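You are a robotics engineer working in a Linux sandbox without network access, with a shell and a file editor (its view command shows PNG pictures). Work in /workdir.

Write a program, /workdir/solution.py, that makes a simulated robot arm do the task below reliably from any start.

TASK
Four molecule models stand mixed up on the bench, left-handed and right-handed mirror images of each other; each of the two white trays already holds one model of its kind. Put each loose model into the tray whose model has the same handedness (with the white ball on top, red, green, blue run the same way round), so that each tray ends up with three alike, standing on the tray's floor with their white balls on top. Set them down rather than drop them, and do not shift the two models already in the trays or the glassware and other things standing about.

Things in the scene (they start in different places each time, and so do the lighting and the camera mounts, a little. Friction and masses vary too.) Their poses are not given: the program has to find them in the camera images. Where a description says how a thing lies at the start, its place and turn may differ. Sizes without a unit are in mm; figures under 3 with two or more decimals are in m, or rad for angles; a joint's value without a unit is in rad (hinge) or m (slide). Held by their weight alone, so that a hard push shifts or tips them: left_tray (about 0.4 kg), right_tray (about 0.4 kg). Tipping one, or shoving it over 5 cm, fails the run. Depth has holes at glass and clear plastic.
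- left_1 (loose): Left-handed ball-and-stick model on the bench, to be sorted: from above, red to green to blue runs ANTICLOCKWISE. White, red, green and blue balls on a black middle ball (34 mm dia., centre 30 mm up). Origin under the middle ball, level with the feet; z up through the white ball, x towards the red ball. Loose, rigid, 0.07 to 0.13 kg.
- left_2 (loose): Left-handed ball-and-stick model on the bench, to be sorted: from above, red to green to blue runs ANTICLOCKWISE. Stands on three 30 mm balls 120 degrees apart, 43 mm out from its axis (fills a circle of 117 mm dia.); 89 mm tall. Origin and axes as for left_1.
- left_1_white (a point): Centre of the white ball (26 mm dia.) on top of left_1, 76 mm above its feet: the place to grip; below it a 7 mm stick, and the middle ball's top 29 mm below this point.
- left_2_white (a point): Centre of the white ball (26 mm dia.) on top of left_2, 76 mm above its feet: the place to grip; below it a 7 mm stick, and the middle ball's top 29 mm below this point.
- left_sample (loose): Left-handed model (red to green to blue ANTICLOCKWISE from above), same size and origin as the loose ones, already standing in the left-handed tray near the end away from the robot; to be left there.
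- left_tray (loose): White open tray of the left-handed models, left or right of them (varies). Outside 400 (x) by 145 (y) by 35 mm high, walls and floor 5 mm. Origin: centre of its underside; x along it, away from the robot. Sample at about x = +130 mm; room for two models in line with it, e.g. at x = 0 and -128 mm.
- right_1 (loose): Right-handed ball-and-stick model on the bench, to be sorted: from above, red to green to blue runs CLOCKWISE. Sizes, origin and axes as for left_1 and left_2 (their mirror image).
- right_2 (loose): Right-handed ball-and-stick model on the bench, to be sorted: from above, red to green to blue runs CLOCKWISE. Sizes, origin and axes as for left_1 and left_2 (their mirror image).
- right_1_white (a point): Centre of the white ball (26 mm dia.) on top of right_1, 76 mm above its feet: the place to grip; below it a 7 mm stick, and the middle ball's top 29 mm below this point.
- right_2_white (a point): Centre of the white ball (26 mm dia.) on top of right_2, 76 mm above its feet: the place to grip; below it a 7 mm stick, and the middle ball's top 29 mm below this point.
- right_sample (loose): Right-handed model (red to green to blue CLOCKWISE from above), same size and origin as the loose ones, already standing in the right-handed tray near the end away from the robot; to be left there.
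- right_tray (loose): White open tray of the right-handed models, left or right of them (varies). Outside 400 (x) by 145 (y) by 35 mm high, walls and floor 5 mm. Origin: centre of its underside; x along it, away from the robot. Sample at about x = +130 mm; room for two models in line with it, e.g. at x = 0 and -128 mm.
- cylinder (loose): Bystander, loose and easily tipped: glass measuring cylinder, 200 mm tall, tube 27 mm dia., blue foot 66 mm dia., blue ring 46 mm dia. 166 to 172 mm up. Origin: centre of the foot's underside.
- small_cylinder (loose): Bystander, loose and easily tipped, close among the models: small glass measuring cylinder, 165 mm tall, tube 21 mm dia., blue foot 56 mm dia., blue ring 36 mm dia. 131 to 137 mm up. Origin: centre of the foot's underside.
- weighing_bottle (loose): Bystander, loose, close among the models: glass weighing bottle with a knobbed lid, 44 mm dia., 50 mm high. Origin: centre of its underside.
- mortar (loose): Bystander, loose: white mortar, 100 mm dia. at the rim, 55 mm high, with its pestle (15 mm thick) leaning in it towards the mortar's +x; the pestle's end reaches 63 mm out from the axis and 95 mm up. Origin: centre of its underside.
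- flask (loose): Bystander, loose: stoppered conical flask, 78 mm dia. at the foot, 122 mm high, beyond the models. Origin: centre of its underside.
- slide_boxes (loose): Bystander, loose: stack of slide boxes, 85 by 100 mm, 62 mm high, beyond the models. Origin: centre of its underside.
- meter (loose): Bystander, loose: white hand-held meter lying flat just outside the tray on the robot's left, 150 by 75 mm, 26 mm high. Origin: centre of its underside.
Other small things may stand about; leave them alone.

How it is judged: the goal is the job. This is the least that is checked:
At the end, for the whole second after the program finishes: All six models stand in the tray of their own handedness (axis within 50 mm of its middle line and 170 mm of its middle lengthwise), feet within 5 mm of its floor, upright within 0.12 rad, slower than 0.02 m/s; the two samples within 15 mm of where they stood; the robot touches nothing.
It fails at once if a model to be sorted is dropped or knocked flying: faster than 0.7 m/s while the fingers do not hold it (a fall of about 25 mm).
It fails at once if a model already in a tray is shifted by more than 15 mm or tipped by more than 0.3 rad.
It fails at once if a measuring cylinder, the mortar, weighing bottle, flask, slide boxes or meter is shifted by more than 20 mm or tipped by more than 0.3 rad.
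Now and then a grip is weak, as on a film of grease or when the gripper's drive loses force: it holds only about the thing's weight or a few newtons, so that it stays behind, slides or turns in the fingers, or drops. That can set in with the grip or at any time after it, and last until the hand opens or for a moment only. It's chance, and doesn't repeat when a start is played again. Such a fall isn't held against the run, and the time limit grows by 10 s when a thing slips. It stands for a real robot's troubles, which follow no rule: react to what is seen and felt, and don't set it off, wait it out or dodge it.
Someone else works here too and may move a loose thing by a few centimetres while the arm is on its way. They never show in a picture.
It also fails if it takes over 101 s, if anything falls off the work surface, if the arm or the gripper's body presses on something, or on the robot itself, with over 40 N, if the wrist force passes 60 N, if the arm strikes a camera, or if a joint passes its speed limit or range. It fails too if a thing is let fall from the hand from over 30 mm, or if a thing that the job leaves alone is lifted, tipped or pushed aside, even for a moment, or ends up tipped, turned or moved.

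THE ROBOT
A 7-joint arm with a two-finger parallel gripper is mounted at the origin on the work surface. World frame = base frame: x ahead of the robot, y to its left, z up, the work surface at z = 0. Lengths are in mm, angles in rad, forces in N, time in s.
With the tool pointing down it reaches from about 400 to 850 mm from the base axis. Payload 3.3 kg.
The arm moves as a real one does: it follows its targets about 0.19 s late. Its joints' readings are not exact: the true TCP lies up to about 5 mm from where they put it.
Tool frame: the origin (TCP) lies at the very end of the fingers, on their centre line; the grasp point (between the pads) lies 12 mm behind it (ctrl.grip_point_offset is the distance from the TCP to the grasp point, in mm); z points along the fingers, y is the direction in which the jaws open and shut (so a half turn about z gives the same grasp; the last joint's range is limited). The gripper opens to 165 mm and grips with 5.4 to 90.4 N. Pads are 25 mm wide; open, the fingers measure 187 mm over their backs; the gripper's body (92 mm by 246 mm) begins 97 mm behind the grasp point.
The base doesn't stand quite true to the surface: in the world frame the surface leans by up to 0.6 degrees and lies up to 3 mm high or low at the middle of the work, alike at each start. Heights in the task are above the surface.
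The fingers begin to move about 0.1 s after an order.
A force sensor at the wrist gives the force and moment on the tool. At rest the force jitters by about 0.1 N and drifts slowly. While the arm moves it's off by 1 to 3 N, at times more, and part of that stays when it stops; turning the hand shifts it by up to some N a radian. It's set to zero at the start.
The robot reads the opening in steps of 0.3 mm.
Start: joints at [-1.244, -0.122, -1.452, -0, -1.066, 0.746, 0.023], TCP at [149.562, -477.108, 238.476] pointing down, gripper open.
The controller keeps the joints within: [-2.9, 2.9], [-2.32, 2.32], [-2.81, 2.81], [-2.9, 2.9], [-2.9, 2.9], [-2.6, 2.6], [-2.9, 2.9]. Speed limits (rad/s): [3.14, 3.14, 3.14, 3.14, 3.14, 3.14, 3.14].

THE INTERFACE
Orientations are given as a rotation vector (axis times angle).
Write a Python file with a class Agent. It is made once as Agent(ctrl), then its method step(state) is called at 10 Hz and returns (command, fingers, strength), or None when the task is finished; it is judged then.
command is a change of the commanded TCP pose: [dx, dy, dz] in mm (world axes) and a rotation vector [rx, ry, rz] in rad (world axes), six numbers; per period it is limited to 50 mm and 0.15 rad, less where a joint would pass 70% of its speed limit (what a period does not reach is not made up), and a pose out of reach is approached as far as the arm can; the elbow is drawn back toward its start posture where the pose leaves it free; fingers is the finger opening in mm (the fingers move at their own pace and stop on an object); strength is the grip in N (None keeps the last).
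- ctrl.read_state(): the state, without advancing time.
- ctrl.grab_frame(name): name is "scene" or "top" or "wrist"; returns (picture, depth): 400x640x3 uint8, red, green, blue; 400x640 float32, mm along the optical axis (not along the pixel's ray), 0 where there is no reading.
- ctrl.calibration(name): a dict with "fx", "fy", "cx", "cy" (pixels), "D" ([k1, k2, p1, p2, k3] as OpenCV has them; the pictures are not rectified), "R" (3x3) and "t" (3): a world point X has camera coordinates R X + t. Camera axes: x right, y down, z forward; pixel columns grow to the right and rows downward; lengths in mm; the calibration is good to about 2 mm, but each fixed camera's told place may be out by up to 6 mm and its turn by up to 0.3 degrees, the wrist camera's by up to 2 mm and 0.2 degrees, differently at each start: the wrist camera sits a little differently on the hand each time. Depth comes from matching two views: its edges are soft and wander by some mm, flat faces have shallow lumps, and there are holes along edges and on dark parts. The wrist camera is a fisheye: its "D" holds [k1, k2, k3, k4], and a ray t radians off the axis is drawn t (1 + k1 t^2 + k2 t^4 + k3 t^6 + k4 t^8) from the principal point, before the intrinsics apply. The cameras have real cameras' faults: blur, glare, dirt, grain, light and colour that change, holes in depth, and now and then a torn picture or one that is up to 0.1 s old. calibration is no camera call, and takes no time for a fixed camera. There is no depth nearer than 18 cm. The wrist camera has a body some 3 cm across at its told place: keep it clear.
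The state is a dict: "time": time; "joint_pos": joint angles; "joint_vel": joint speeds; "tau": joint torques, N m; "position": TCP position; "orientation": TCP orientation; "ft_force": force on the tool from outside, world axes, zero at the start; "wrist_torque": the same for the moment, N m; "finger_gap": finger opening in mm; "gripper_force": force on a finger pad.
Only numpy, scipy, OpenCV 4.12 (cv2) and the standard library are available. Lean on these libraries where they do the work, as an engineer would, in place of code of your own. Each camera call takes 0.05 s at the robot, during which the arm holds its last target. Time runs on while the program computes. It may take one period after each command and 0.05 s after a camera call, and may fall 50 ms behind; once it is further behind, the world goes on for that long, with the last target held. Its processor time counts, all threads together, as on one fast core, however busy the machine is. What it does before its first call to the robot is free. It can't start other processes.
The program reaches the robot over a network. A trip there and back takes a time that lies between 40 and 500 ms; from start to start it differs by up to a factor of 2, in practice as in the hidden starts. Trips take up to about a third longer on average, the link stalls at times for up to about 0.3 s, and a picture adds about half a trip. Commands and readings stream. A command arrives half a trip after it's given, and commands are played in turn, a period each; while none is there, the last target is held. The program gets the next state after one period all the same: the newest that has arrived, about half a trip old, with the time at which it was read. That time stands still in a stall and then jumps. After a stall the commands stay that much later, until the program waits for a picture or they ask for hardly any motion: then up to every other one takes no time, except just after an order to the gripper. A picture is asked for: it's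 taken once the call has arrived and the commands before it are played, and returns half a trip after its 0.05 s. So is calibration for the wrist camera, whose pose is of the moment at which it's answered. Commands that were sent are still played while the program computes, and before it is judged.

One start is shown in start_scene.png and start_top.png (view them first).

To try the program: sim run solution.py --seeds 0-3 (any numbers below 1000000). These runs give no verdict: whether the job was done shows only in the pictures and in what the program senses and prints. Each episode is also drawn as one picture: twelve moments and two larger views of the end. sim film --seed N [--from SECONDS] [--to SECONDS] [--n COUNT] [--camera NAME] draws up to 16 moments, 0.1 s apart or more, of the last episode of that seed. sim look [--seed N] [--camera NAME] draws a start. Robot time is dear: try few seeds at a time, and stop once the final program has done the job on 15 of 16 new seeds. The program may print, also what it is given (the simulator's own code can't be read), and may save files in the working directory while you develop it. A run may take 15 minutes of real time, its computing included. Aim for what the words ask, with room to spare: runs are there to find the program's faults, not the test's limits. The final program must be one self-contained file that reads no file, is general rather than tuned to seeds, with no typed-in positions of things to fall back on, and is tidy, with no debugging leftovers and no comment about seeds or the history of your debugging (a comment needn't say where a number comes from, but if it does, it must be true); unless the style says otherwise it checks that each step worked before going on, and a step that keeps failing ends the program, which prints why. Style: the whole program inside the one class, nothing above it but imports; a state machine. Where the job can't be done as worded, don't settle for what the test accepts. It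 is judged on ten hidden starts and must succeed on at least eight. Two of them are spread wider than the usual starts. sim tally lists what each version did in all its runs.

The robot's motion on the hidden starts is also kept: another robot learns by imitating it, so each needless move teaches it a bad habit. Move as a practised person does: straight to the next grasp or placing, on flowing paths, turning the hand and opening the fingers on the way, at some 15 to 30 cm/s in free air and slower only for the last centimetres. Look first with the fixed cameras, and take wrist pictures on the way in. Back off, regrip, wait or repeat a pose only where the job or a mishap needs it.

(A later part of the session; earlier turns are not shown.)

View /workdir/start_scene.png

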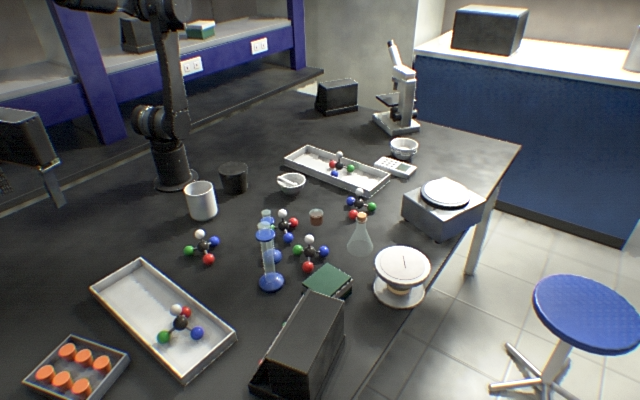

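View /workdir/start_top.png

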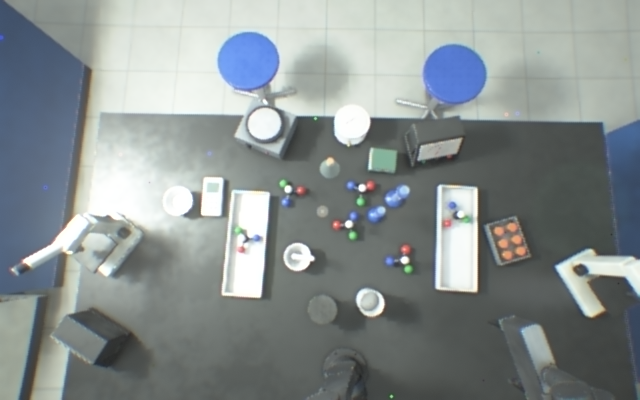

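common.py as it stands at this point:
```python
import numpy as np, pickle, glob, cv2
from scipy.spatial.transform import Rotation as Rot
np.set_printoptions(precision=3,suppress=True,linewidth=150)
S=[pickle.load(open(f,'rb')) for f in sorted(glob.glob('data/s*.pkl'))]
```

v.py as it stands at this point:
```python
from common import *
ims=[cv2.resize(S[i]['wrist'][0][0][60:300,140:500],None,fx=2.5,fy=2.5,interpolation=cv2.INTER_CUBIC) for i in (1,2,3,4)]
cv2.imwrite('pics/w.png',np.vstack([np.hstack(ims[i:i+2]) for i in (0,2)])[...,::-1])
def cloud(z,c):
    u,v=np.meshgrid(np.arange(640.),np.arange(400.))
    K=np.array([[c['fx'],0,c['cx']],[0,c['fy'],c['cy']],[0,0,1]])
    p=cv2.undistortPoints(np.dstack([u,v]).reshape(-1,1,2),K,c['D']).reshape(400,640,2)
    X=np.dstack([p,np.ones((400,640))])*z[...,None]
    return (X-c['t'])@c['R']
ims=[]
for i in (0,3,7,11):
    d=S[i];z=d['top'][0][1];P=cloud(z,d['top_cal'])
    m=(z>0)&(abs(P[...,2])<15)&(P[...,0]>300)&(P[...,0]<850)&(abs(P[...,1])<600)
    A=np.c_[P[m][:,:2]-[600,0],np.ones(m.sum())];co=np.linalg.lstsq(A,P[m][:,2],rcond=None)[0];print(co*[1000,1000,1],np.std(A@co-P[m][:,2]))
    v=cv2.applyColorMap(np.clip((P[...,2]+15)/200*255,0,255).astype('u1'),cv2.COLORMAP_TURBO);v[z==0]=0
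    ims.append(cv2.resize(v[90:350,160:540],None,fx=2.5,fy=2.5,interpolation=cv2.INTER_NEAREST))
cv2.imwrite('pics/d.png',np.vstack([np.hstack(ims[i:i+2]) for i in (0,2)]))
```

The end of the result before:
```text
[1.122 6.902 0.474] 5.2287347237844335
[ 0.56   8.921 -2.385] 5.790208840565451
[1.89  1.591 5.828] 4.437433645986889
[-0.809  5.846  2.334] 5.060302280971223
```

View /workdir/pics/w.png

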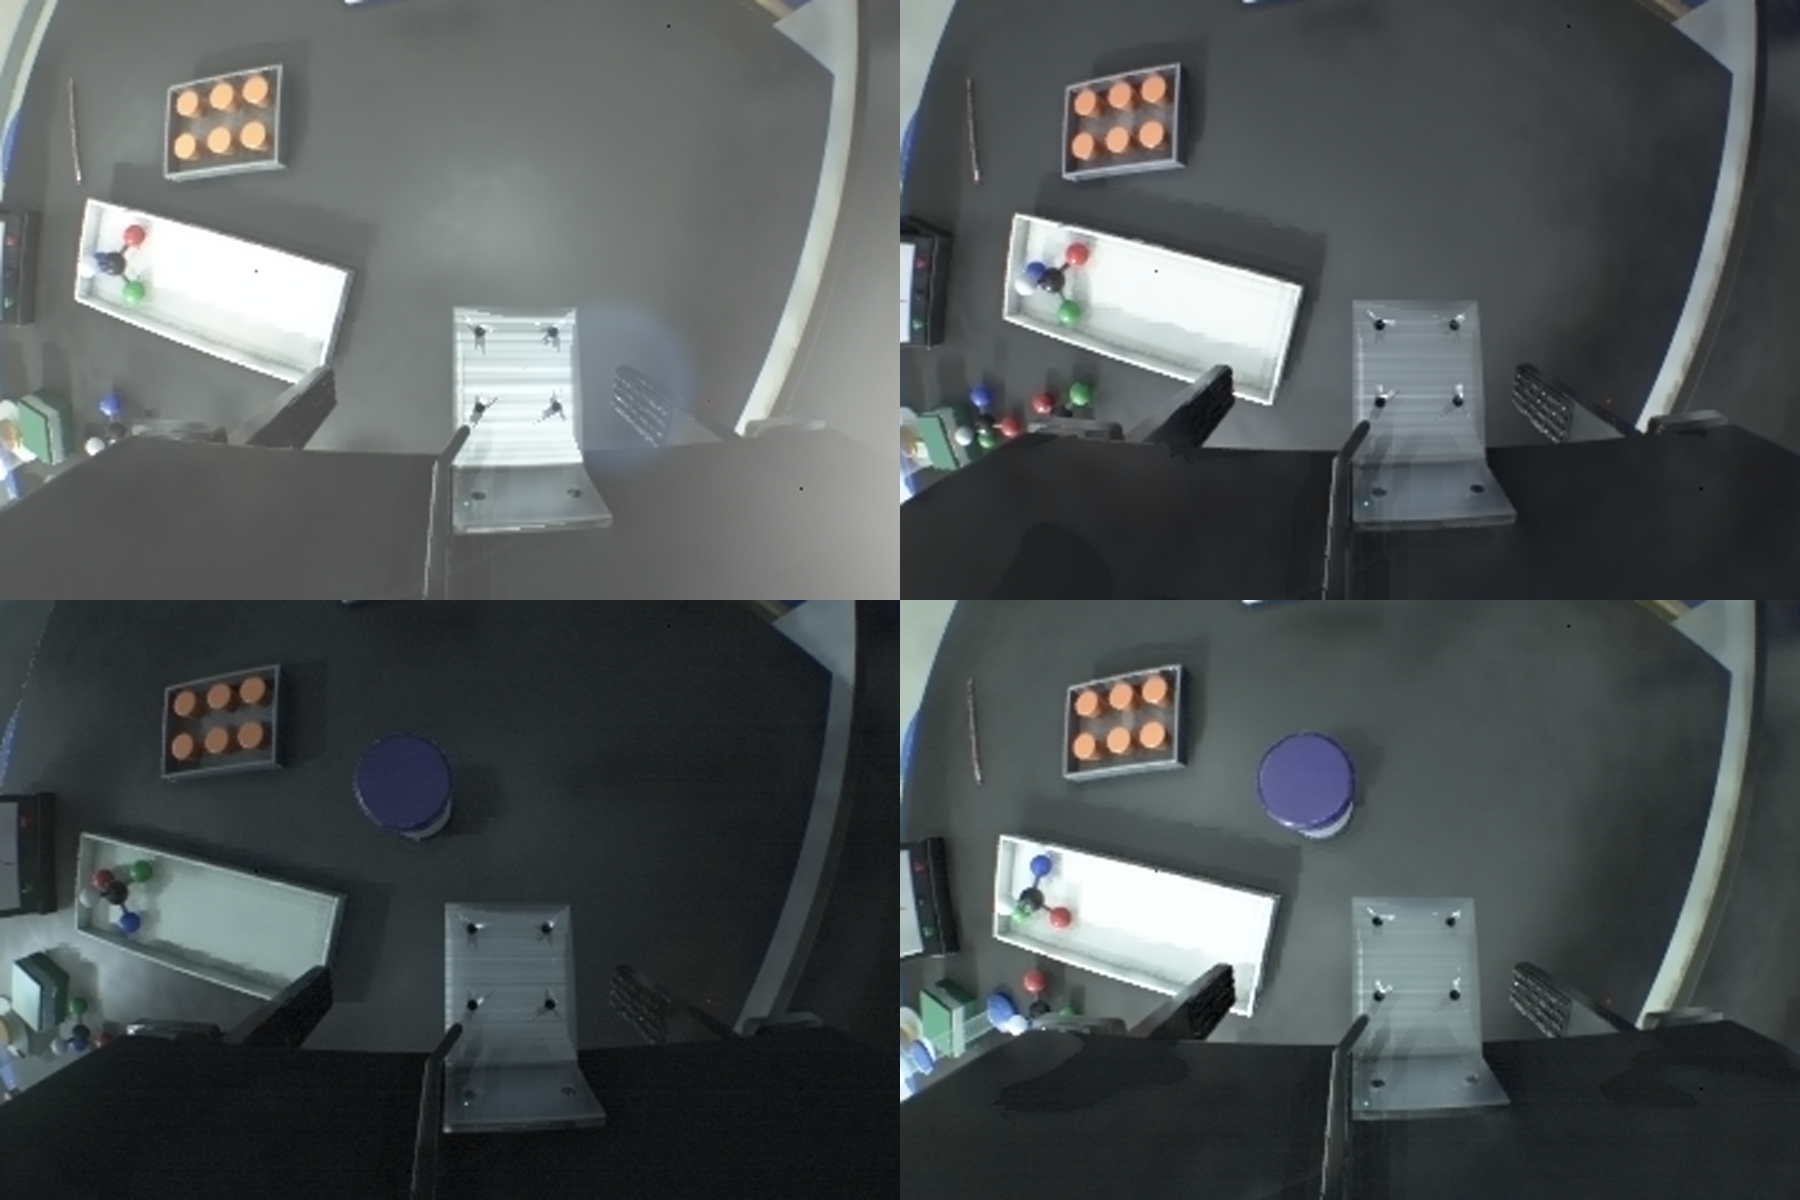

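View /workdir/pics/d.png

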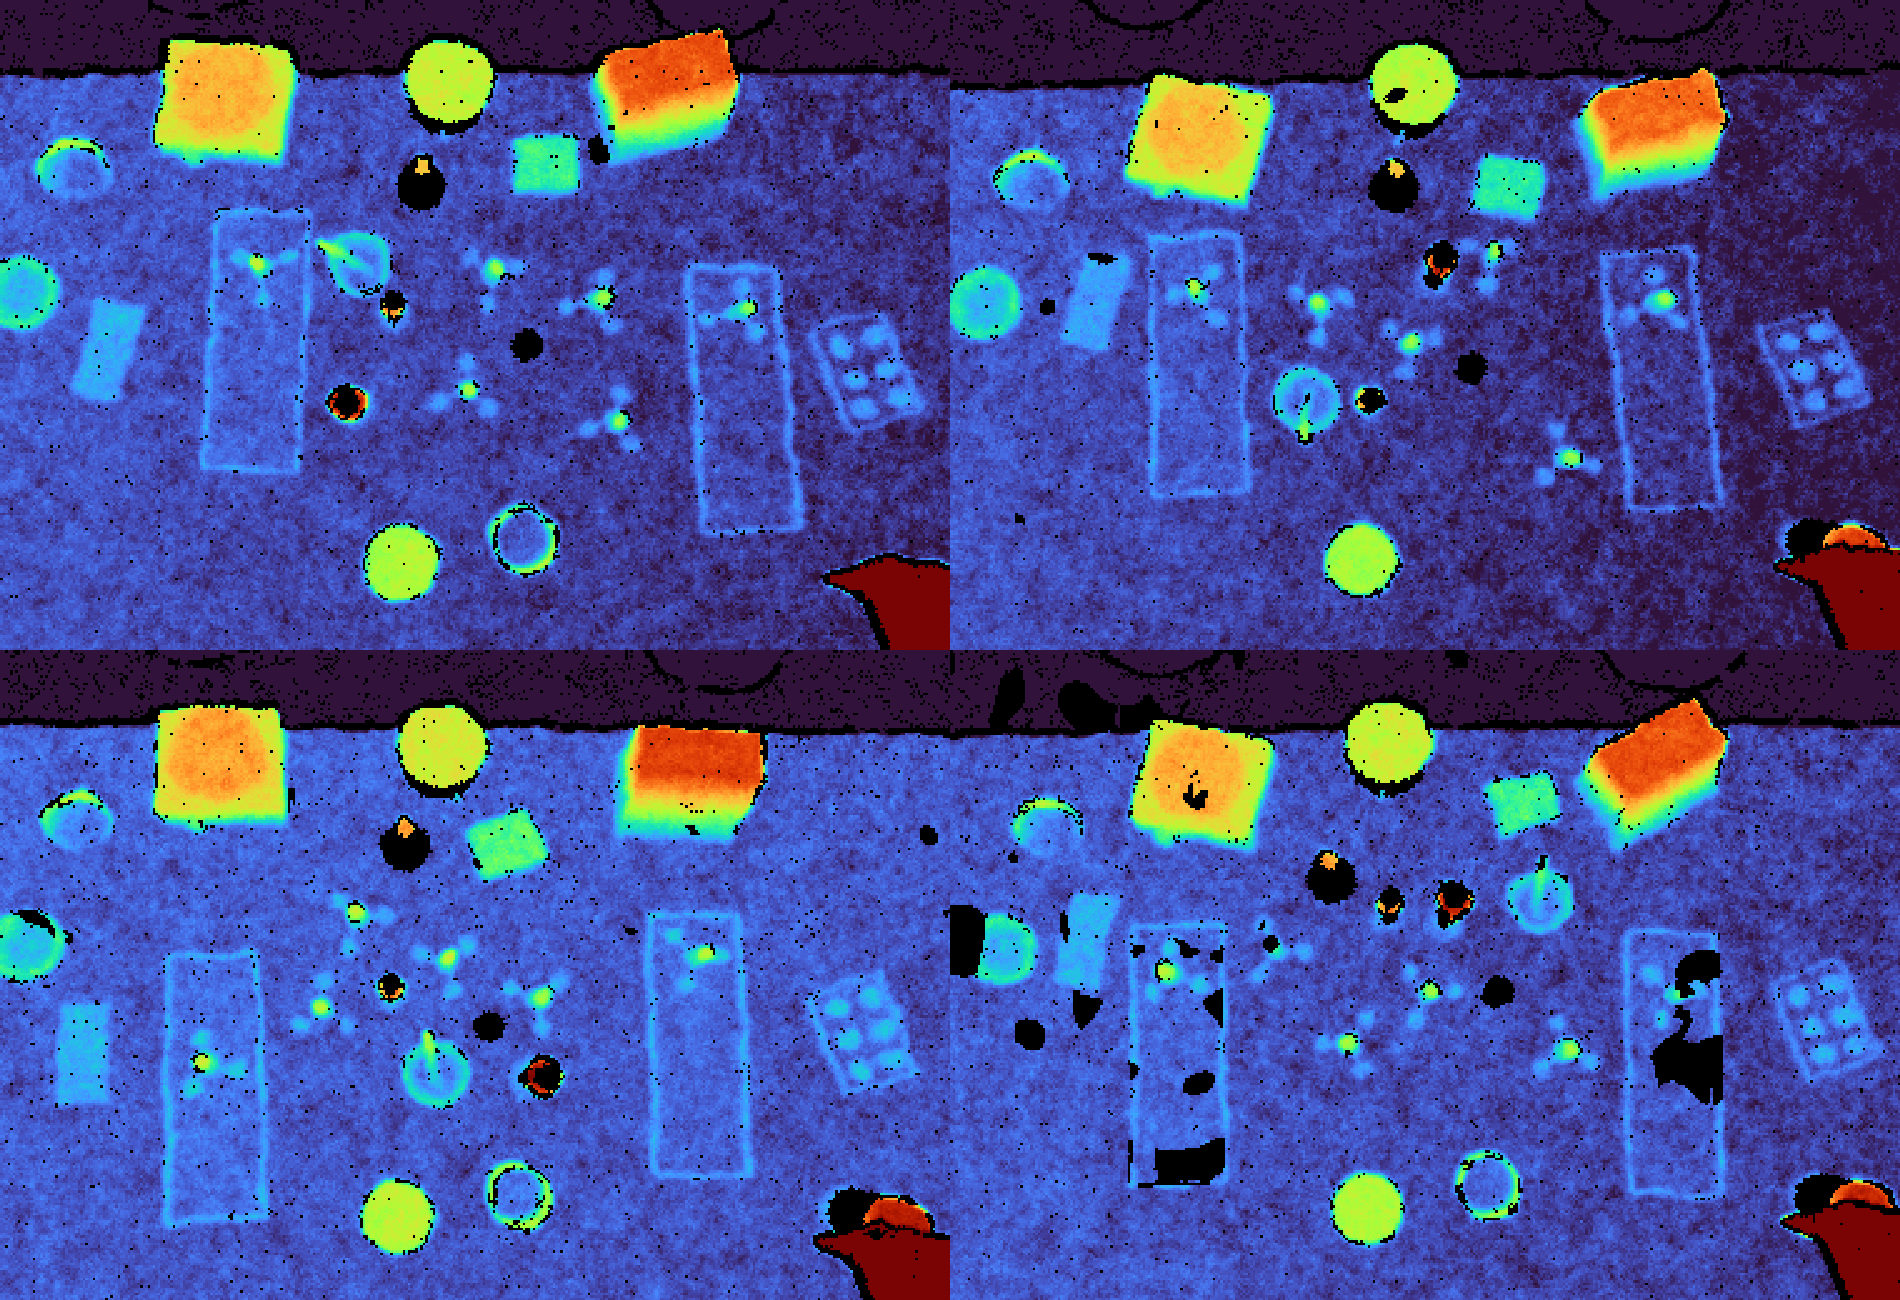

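```bash
cd /workdir; cat > per.py <<'E'
import cv2
import numpy as np
from scipy import ndimage, optimize
from scipy.spatial.transform import Rotation


class P:
    FOOT_OUT, FOOT_R, WHITE_Z, WHITE_R = 43.0, 15.0, 76.0, 13.0
    AREA=(np.array([200.,-660.]), 3.0, (250,440))
    def view(self, name, picture, depth, cal):
        K = np.array([[cal['fx'], 0, cal['cx']], [0, cal['fy'], cal['cy']], [0, 0, 1]])
        return dict(name=name, rgb=picture.astype(np.float32), depth=depth, K=K, D=np.asarray(cal['D'], float), R=cal['R'], t=cal['t'], seen=np.ones(depth.shape,np.float32))
    def project(self, v, X):
        c = X @ v['R'].T + v['t']
        x,y,z=c[...,0],c[...,1],c[...,2]
        D=v['D']
        if v['name']=='wrist':
            r=np.hypot(x,y)+1e-9; a=np.arctan2(r,z); a2=a*a
            s=a*(1+a2*(D[0]+a2*(D[1]+a2*(D[2]+a2*D[3]))))/r
            x,y=x*s,y*s
        else:
            x,y=x/z,y/z; r2=x*x+y*y
            s=1+r2*(D[0]+r2*(D[1]+r2*D[4]))
            x,y=x*s+2*D[2]*x*y+D[3]*(r2+2*x*x), y*s+2*D[3]*x*y+D[2]*(r2+2*y*y)
        K=v['K']
        return np.stack([K[0,0]*x+K[0,2],K[1,1]*y+K[1,2]],-1).astype(np.float32)
    def cloud(self,v):
        u=np.dstack(np.meshgrid(np.arange(640.),np.arange(400.))).reshape(-1,1,2)
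        p=(cv2.fisheye if v['name']=='wrist' else cv2).undistortPoints(u,v['K'],v['D']).reshape(400,640,2)
        return (np.dstack([p,np.ones((400,640))])*v['depth'][...,None]-v['t'])@v['R']
    def cells(self,grid):
        o,s,sh=grid
        return o+s*np.moveaxis(np.indices(sh),0,-1)
    def warp(self,v,img,grid,h):
        xy=self.cells(grid)
        z=xy@v['plane'][:2]+v['plane'][2]+h
        return cv2.remap(img,self.project(v,np.dstack([xy,z])),None,cv2.INTER_LINEAR)
    def fit_plane(self,X):
        A=np.c_[X[:,:2],np.ones(len(X))]; co=np.array([0,0,np.median(X[:,2])])
        for tol in (15,8,6):
            m=abs(A@co-X[:,2])<tol; co=np.linalg.lstsq(A[m],X[m,2],rcond=None)[0]
        return co
    def disc(self,r,s,inner=0):
        n=int(r/s)+1; d=s*np.hypot(*np.mgrid[-n:n+1,-n:n+1])
        k=np.clip((r-d)/s+.5,0,1)
        if inner: k*=np.clip((d-inner)/s+.5,0,1)
        return (k/k.sum()).astype(np.float32)
    def colours(self,rgb):
        r,g,b=cv2.split(cv2.GaussianBlur(rgb,(0,0),0.7))
        def rel(c):
            small=np.clip(c[::4,::4]+128.5,0,255).astype(np.uint8)
            return c+128-cv2.resize(cv2.medianBlur(small,15),c.shape[::-1])
        rg,bg=rel(r-g),rel(b-g)
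        return np.dstack([np.minimum(rg,rg-bg)-0.5*np.maximum(-bg,0),np.minimum(-rg,-bg),np.minimum(bg,bg-rg)])
    def ball(self,e,seen,r,s,floor):
        n=int(2*r/s)|1
        peak=cv2.dilate(cv2.GaussianBlur(e*seen,(0,0),3/s),np.ones((n,n)))
        m=np.clip((e/np.maximum(peak,floor)-0.15)/0.5,0,1)
        return (cv2.filter2D((m-.35)*seen,-1,self.disc(r,s))-0.5*cv2.filter2D(m*seen,-1,self.disc(r+10,s,r+3)))/.65
    def find(self,v,grid,count,base=0,hands=(1,-1)):
        o,s,sh=grid
        w=self.warp(v,np.dstack([v['col'],v['seen']]),grid,base+15)
        feet=[self.ball(w[...,k],w[...,3],15,s,14) for k in range(3)]
        w=self.warp(v,np.dstack([v['rgb'].min(2),v['seen']]),grid,base+76)
        n=int(40/s)|1
        white=np.maximum(self.ball(cv2.morphologyEx(w[...,0],cv2.MORPH_TOPHAT,np.ones((n,n))),w[...,1],13,s,30),0)
        best=np.full(sh,-9,np.float32);arg=np.zeros(sh,int)
        N=36;pad=int(43/s)+2
        feet=[np.pad(f,pad) for f in feet]
        off=np.rint(43/s*np.c_[np.cos(np.arange(N)*2*np.pi/N),np.sin(np.arange(N)*2*np.pi/N)]).astype(int)+pad
        opts=[(h,i) for h in hands for i in range(N)]
        for j,(h,i) in enumerate(opts):
            sc=0.5*white
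            for k in range(3):
                a,b=off[(i+h*k*N//3)%N]; sc=sc+feet[k][a:a+sh[0],b:b+sh[1]]
            arg[sc>best]=j;best=np.maximum(sc,best)
        xy=self.cells(grid);out=[]
        for _ in range(count):
            ij=np.unravel_index(best.argmax(),sh);h,i=opts[arg[ij]]
            out.append(dict(xy=xy[ij],yaw=i*2*np.pi/N,hand=h,score=best[ij]))
            best[np.linalg.norm(xy-xy[ij],axis=-1)<70]=-9
        self.dbg=np.dstack(feet)[pad:-pad,pad:-pad]
        return out
E
cat > v.py <<'E'
from common import *
from per import P
import time
p=P();ims=[]
for d in S:
  for n in ('top','scene'):
    v=p.view(n,*d[n][0],d[n+'_cal']);X=p.cloud(v)[::3,::3].reshape(-1,3)
    t=time.time()
    X=X[(abs(X[:,0]-570)<280)&(abs(X[:,1])<550)&(abs(X[:,2])<30)]
    v['plane']=p.fit_plane(X);v['col']=p.colours(v['rgb'])
    o=p.find(v,p.AREA,8)
    print(n,np.array([m['score']*m['hand'] for m in o]),round(time.time()-t,2),v['plane']*[1e3,1e3,1]+[0,0,570*v['plane'][0]])
    if n=='top': ims.append(np.clip(p.dbg[::-1,::-1]*255,0,255).astype('u1'));T=o
    else: print('    ',[tuple((min(o,key=lambda q:np.linalg.norm(q['xy']-m['xy']))['xy']-m['xy']).astype(int).tolist()) for m in T[:6]])
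cv2.imwrite('pics/d.png',np.vstack([np.hstack(ims[i:i+3]) for i in range(0,12,3)])[...,::-1])
E
python3 v.py
cat > probe2.py <<'E'
import numpy as np, pickle
from scipy.spatial.transform import Rotation as Rot
class Agent:
    def __init__(s, ctrl):
        s.c=ctrl; s.g=s.run(); s.log=[]; s.pics=[]
    def go(s,p,yaw,T,f,pics=()):
        p0=s.p.copy(); R0=s.R; R1=Rot.from_euler('z',yaw)*Rot.from_euler('y',np.pi)
        dr=(R1*R0.inv()).as_rotvec(); n=int(T*10); u=np.linspace(0,1,n+1);u=u*u*(3-2*u)
        for i,du in enumerate(np.diff(u)):
            if i in pics: s.pic()
            s.p=s.p+du*(p-p0)
            yield (np.r_[du*(p-p0),du*dr],f,15)
        s.R=R1
    def pic(s,n='wrist'):
        a=s.c.read_state(); f=s.c.grab_frame(n); b=s.c.read_state(); s.pics.append((n,a,f,b))
    def run(s):
        s.p=s.st['position'].copy(); s.R=Rot.from_rotvec(s.st['orientation'])
        yield from s.go(np.array([450,-200,260.]),0,2.5,60)
        yield from s.go(s.p,0,1,60); s.pic();s.pic('top');s.pic('scene')
        yield from s.go(np.array([450,100,260.]),0,3,60,(5,10,15,20,25))
        yield from s.go(s.p,0,1,0); s.pic()
        yield from s.go(np.array([750,330,300.]),1,2.5,60)
        yield from s.go(s.p,1,1,26); s.pic();s.pic('top');s.pic('scene')
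        yield from s.go(np.array([450,-380,260.]),-1.5,4,60)
        yield from s.go(np.array([450,-380,120.]),-1.5,1.2,60)
        yield from s.go(s.p,-1.5,1,60); s.pic();s.pic('top');s.pic('scene')
        pickle.dump((s.log,s.pics),open('data/m.pkl','wb'))
    def step(s, st):
        s.st=st; r=next(s.g,None); s.log.append((st,s.p.copy(),r)); return r
E
sim run probe2.py --seeds 0
```

View /workdir/pics/d.png

```text
top [-2.547  2.5    2.376 -2.321  2.284 -2.116 -0.896  0.725] 0.07 [ 1.683  7.858 -0.062]
scene [ 2.588  2.509 -2.346 -2.041  1.95  -1.885 -0.983  0.818] 0.07 [-4.1   10.046 10.486]
     [(-6, 0), (-6, -3), (-9, -3), (-6, 0), (-12, 0), (-9, 3)]
top [ 2.571  2.521 -2.508 -2.489  2.455 -2.36   1.105 -1.09 ] 0.07 [4.296 6.508 0.443]
scene [-2.609  2.417  2.39  -2.076 -2.049  1.85  -1.256 -1.184] 0.07 [-0.055 12.026  1.411]
     [(-9, 3), (-9, 6), (-9, 6), (-9, 3), (-18, 15), (-12, 9)]
top [ 2.639 -2.571 -2.553 -2.541  2.515  2.453  0.86  -0.836] 0.08 [2.044 3.276 6.115]
scene [-2.652  2.554 -2.337 -2.088  1.759  1.589  1.071  0.797] 0.08 [ 0.946  6.078 -1.224]
     [(-3, 3), (-3, 3), (-3, 6), (0, 3), (-9, 15), (0, 3)]
top [ 2.608 -2.404 -2.353  2.32  -2.293  2.107 -0.974  0.835] 0.09 [ 1.137 11.245 -3.57 ]
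scene [-2.492  2.442 -2.428  2.356  2.097 -1.982  1.3    0.92 ] 0.09 [-0.408 10.532 -1.51 ]
     [(3, -6), (0, -6), (3, -9), (3, -6), (0, -3), (0, 0)]
top [ 2.626 -2.522  2.421 -2.406 -2.375  2.222  0.903 -0.889] 0.09 [-0.144  6.284 -7.542]
scene [-2.418 -2.205  2.087  1.715 -1.709  1.112  0.974  0.894] 0.09 [-1.164  7.924  0.319]
     [(39, -165), (-9, 6), (-6, 9), (-3, 6), (-3, 3), (-12, 12)]
top [-2.496  2.495  2.335 -2.33  -2.234  2.224 -1.553  0.917] 0.09 [ 2.433  6.436 -5.204]
scene [-2.527  2.257 -2.22   2.175 -1.721  1.654  1.436  1.247] 0.08 [-2.168  5.053 -1.222]
     [(-3, 3), (-3, 0), (0, 0), (-6, 0), (-9, 15), (-3, 3)]
top [ 2.562 -2.534  2.493 -2.487  2.435 -2.36  -1.086  1.03 ] 0.09 [6.213 5.732 6.265]
scene [-2.143  2.065 -2.062  2.062 -1.714  1.25   0.924  0.884] 0.09 [-1.37   9.154 -1.606]
     [(-9, 12), (-9, 6), (-9, 15), (-3, 9), (-12, 9), (-6, 24)]
top [ 2.496 -2.496  2.477  2.441 -2.349 -2.316 -1.234  1.037] 0.09 [-0.233  2.167  6.069]
scene [-2.414  1.925 -1.811  1.696 -1.639  1.324 -1.227 -1.145] 0.09 [ 2.082  7.811 -0.334]
     [(-3, 6), (0, 3), (0, 6), (0, 9), (-3, 9), (-9, 12)]
top [ 2.567 -2.54   2.526 -2.52  -2.485  2.325 -0.85   0.837] 0.09 [2.263 6.411 2.475]
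scene [-2.488 -2.449  2.207 -2.066  2.003  1.848 -0.979  0.959] 0.09 [ 3.826  1.965 -4.011]
     [(9, -3), (0, 6), (3, 0), (6, -3), (9, 0), (3, 6)]
top [-2.614  2.571 -2.531  2.506 -2.483  2.438  1.175 -0.966] 0.09 [ 1.333  9.697 -1.251]
scene [ 2.61  -2.302  2.242 -2.208  1.986 -1.862  1.09   0.924] 0.09 [3.785 7.553 1.337]
     [(-3, 9), (0, 6), (-3, 9), (0, 6), (3, 6), (0, 6)]
top [-2.582  2.464  2.463 -2.44  -2.413  1.812  1.133 -1.122] 0.09 [ 4.186  5.726 -5.522]
scene [-2.427 -2.391 -2.222  2.165  1.708  1.235  1.141  1.091] 0.09 [ 2.022 11.475  1.926]
     [(-15, 6), (-18, 6), (-15, 6), (-15, 9), (-12, 3), (-15, 9)]
top [-2.378  2.359  2.357 -2.351  1.994 -1.251  0.78   0.76 ] 0.09 [-1.029  6.653  2.258]
scene [-2.367  2.108 -2.106  1.839  1.692 -1.561 -1.022 -0.989] 0.08 [-1.347  6.735 -5.338]
     [(-3, 0), (-6, 3), (-3, 3), (-6, 3), (-6, 12), (-9, 18)]
seed 0: ran (21.22 s)
  peaks (forces smoothed over 0.04 s; joint_speed as a share of its limit): {'wrist_N': 2.4, 'joint_speed': 0.23}
seed 0 drawn, picture: /workdir/pics/film_13_0.png
1 run
```

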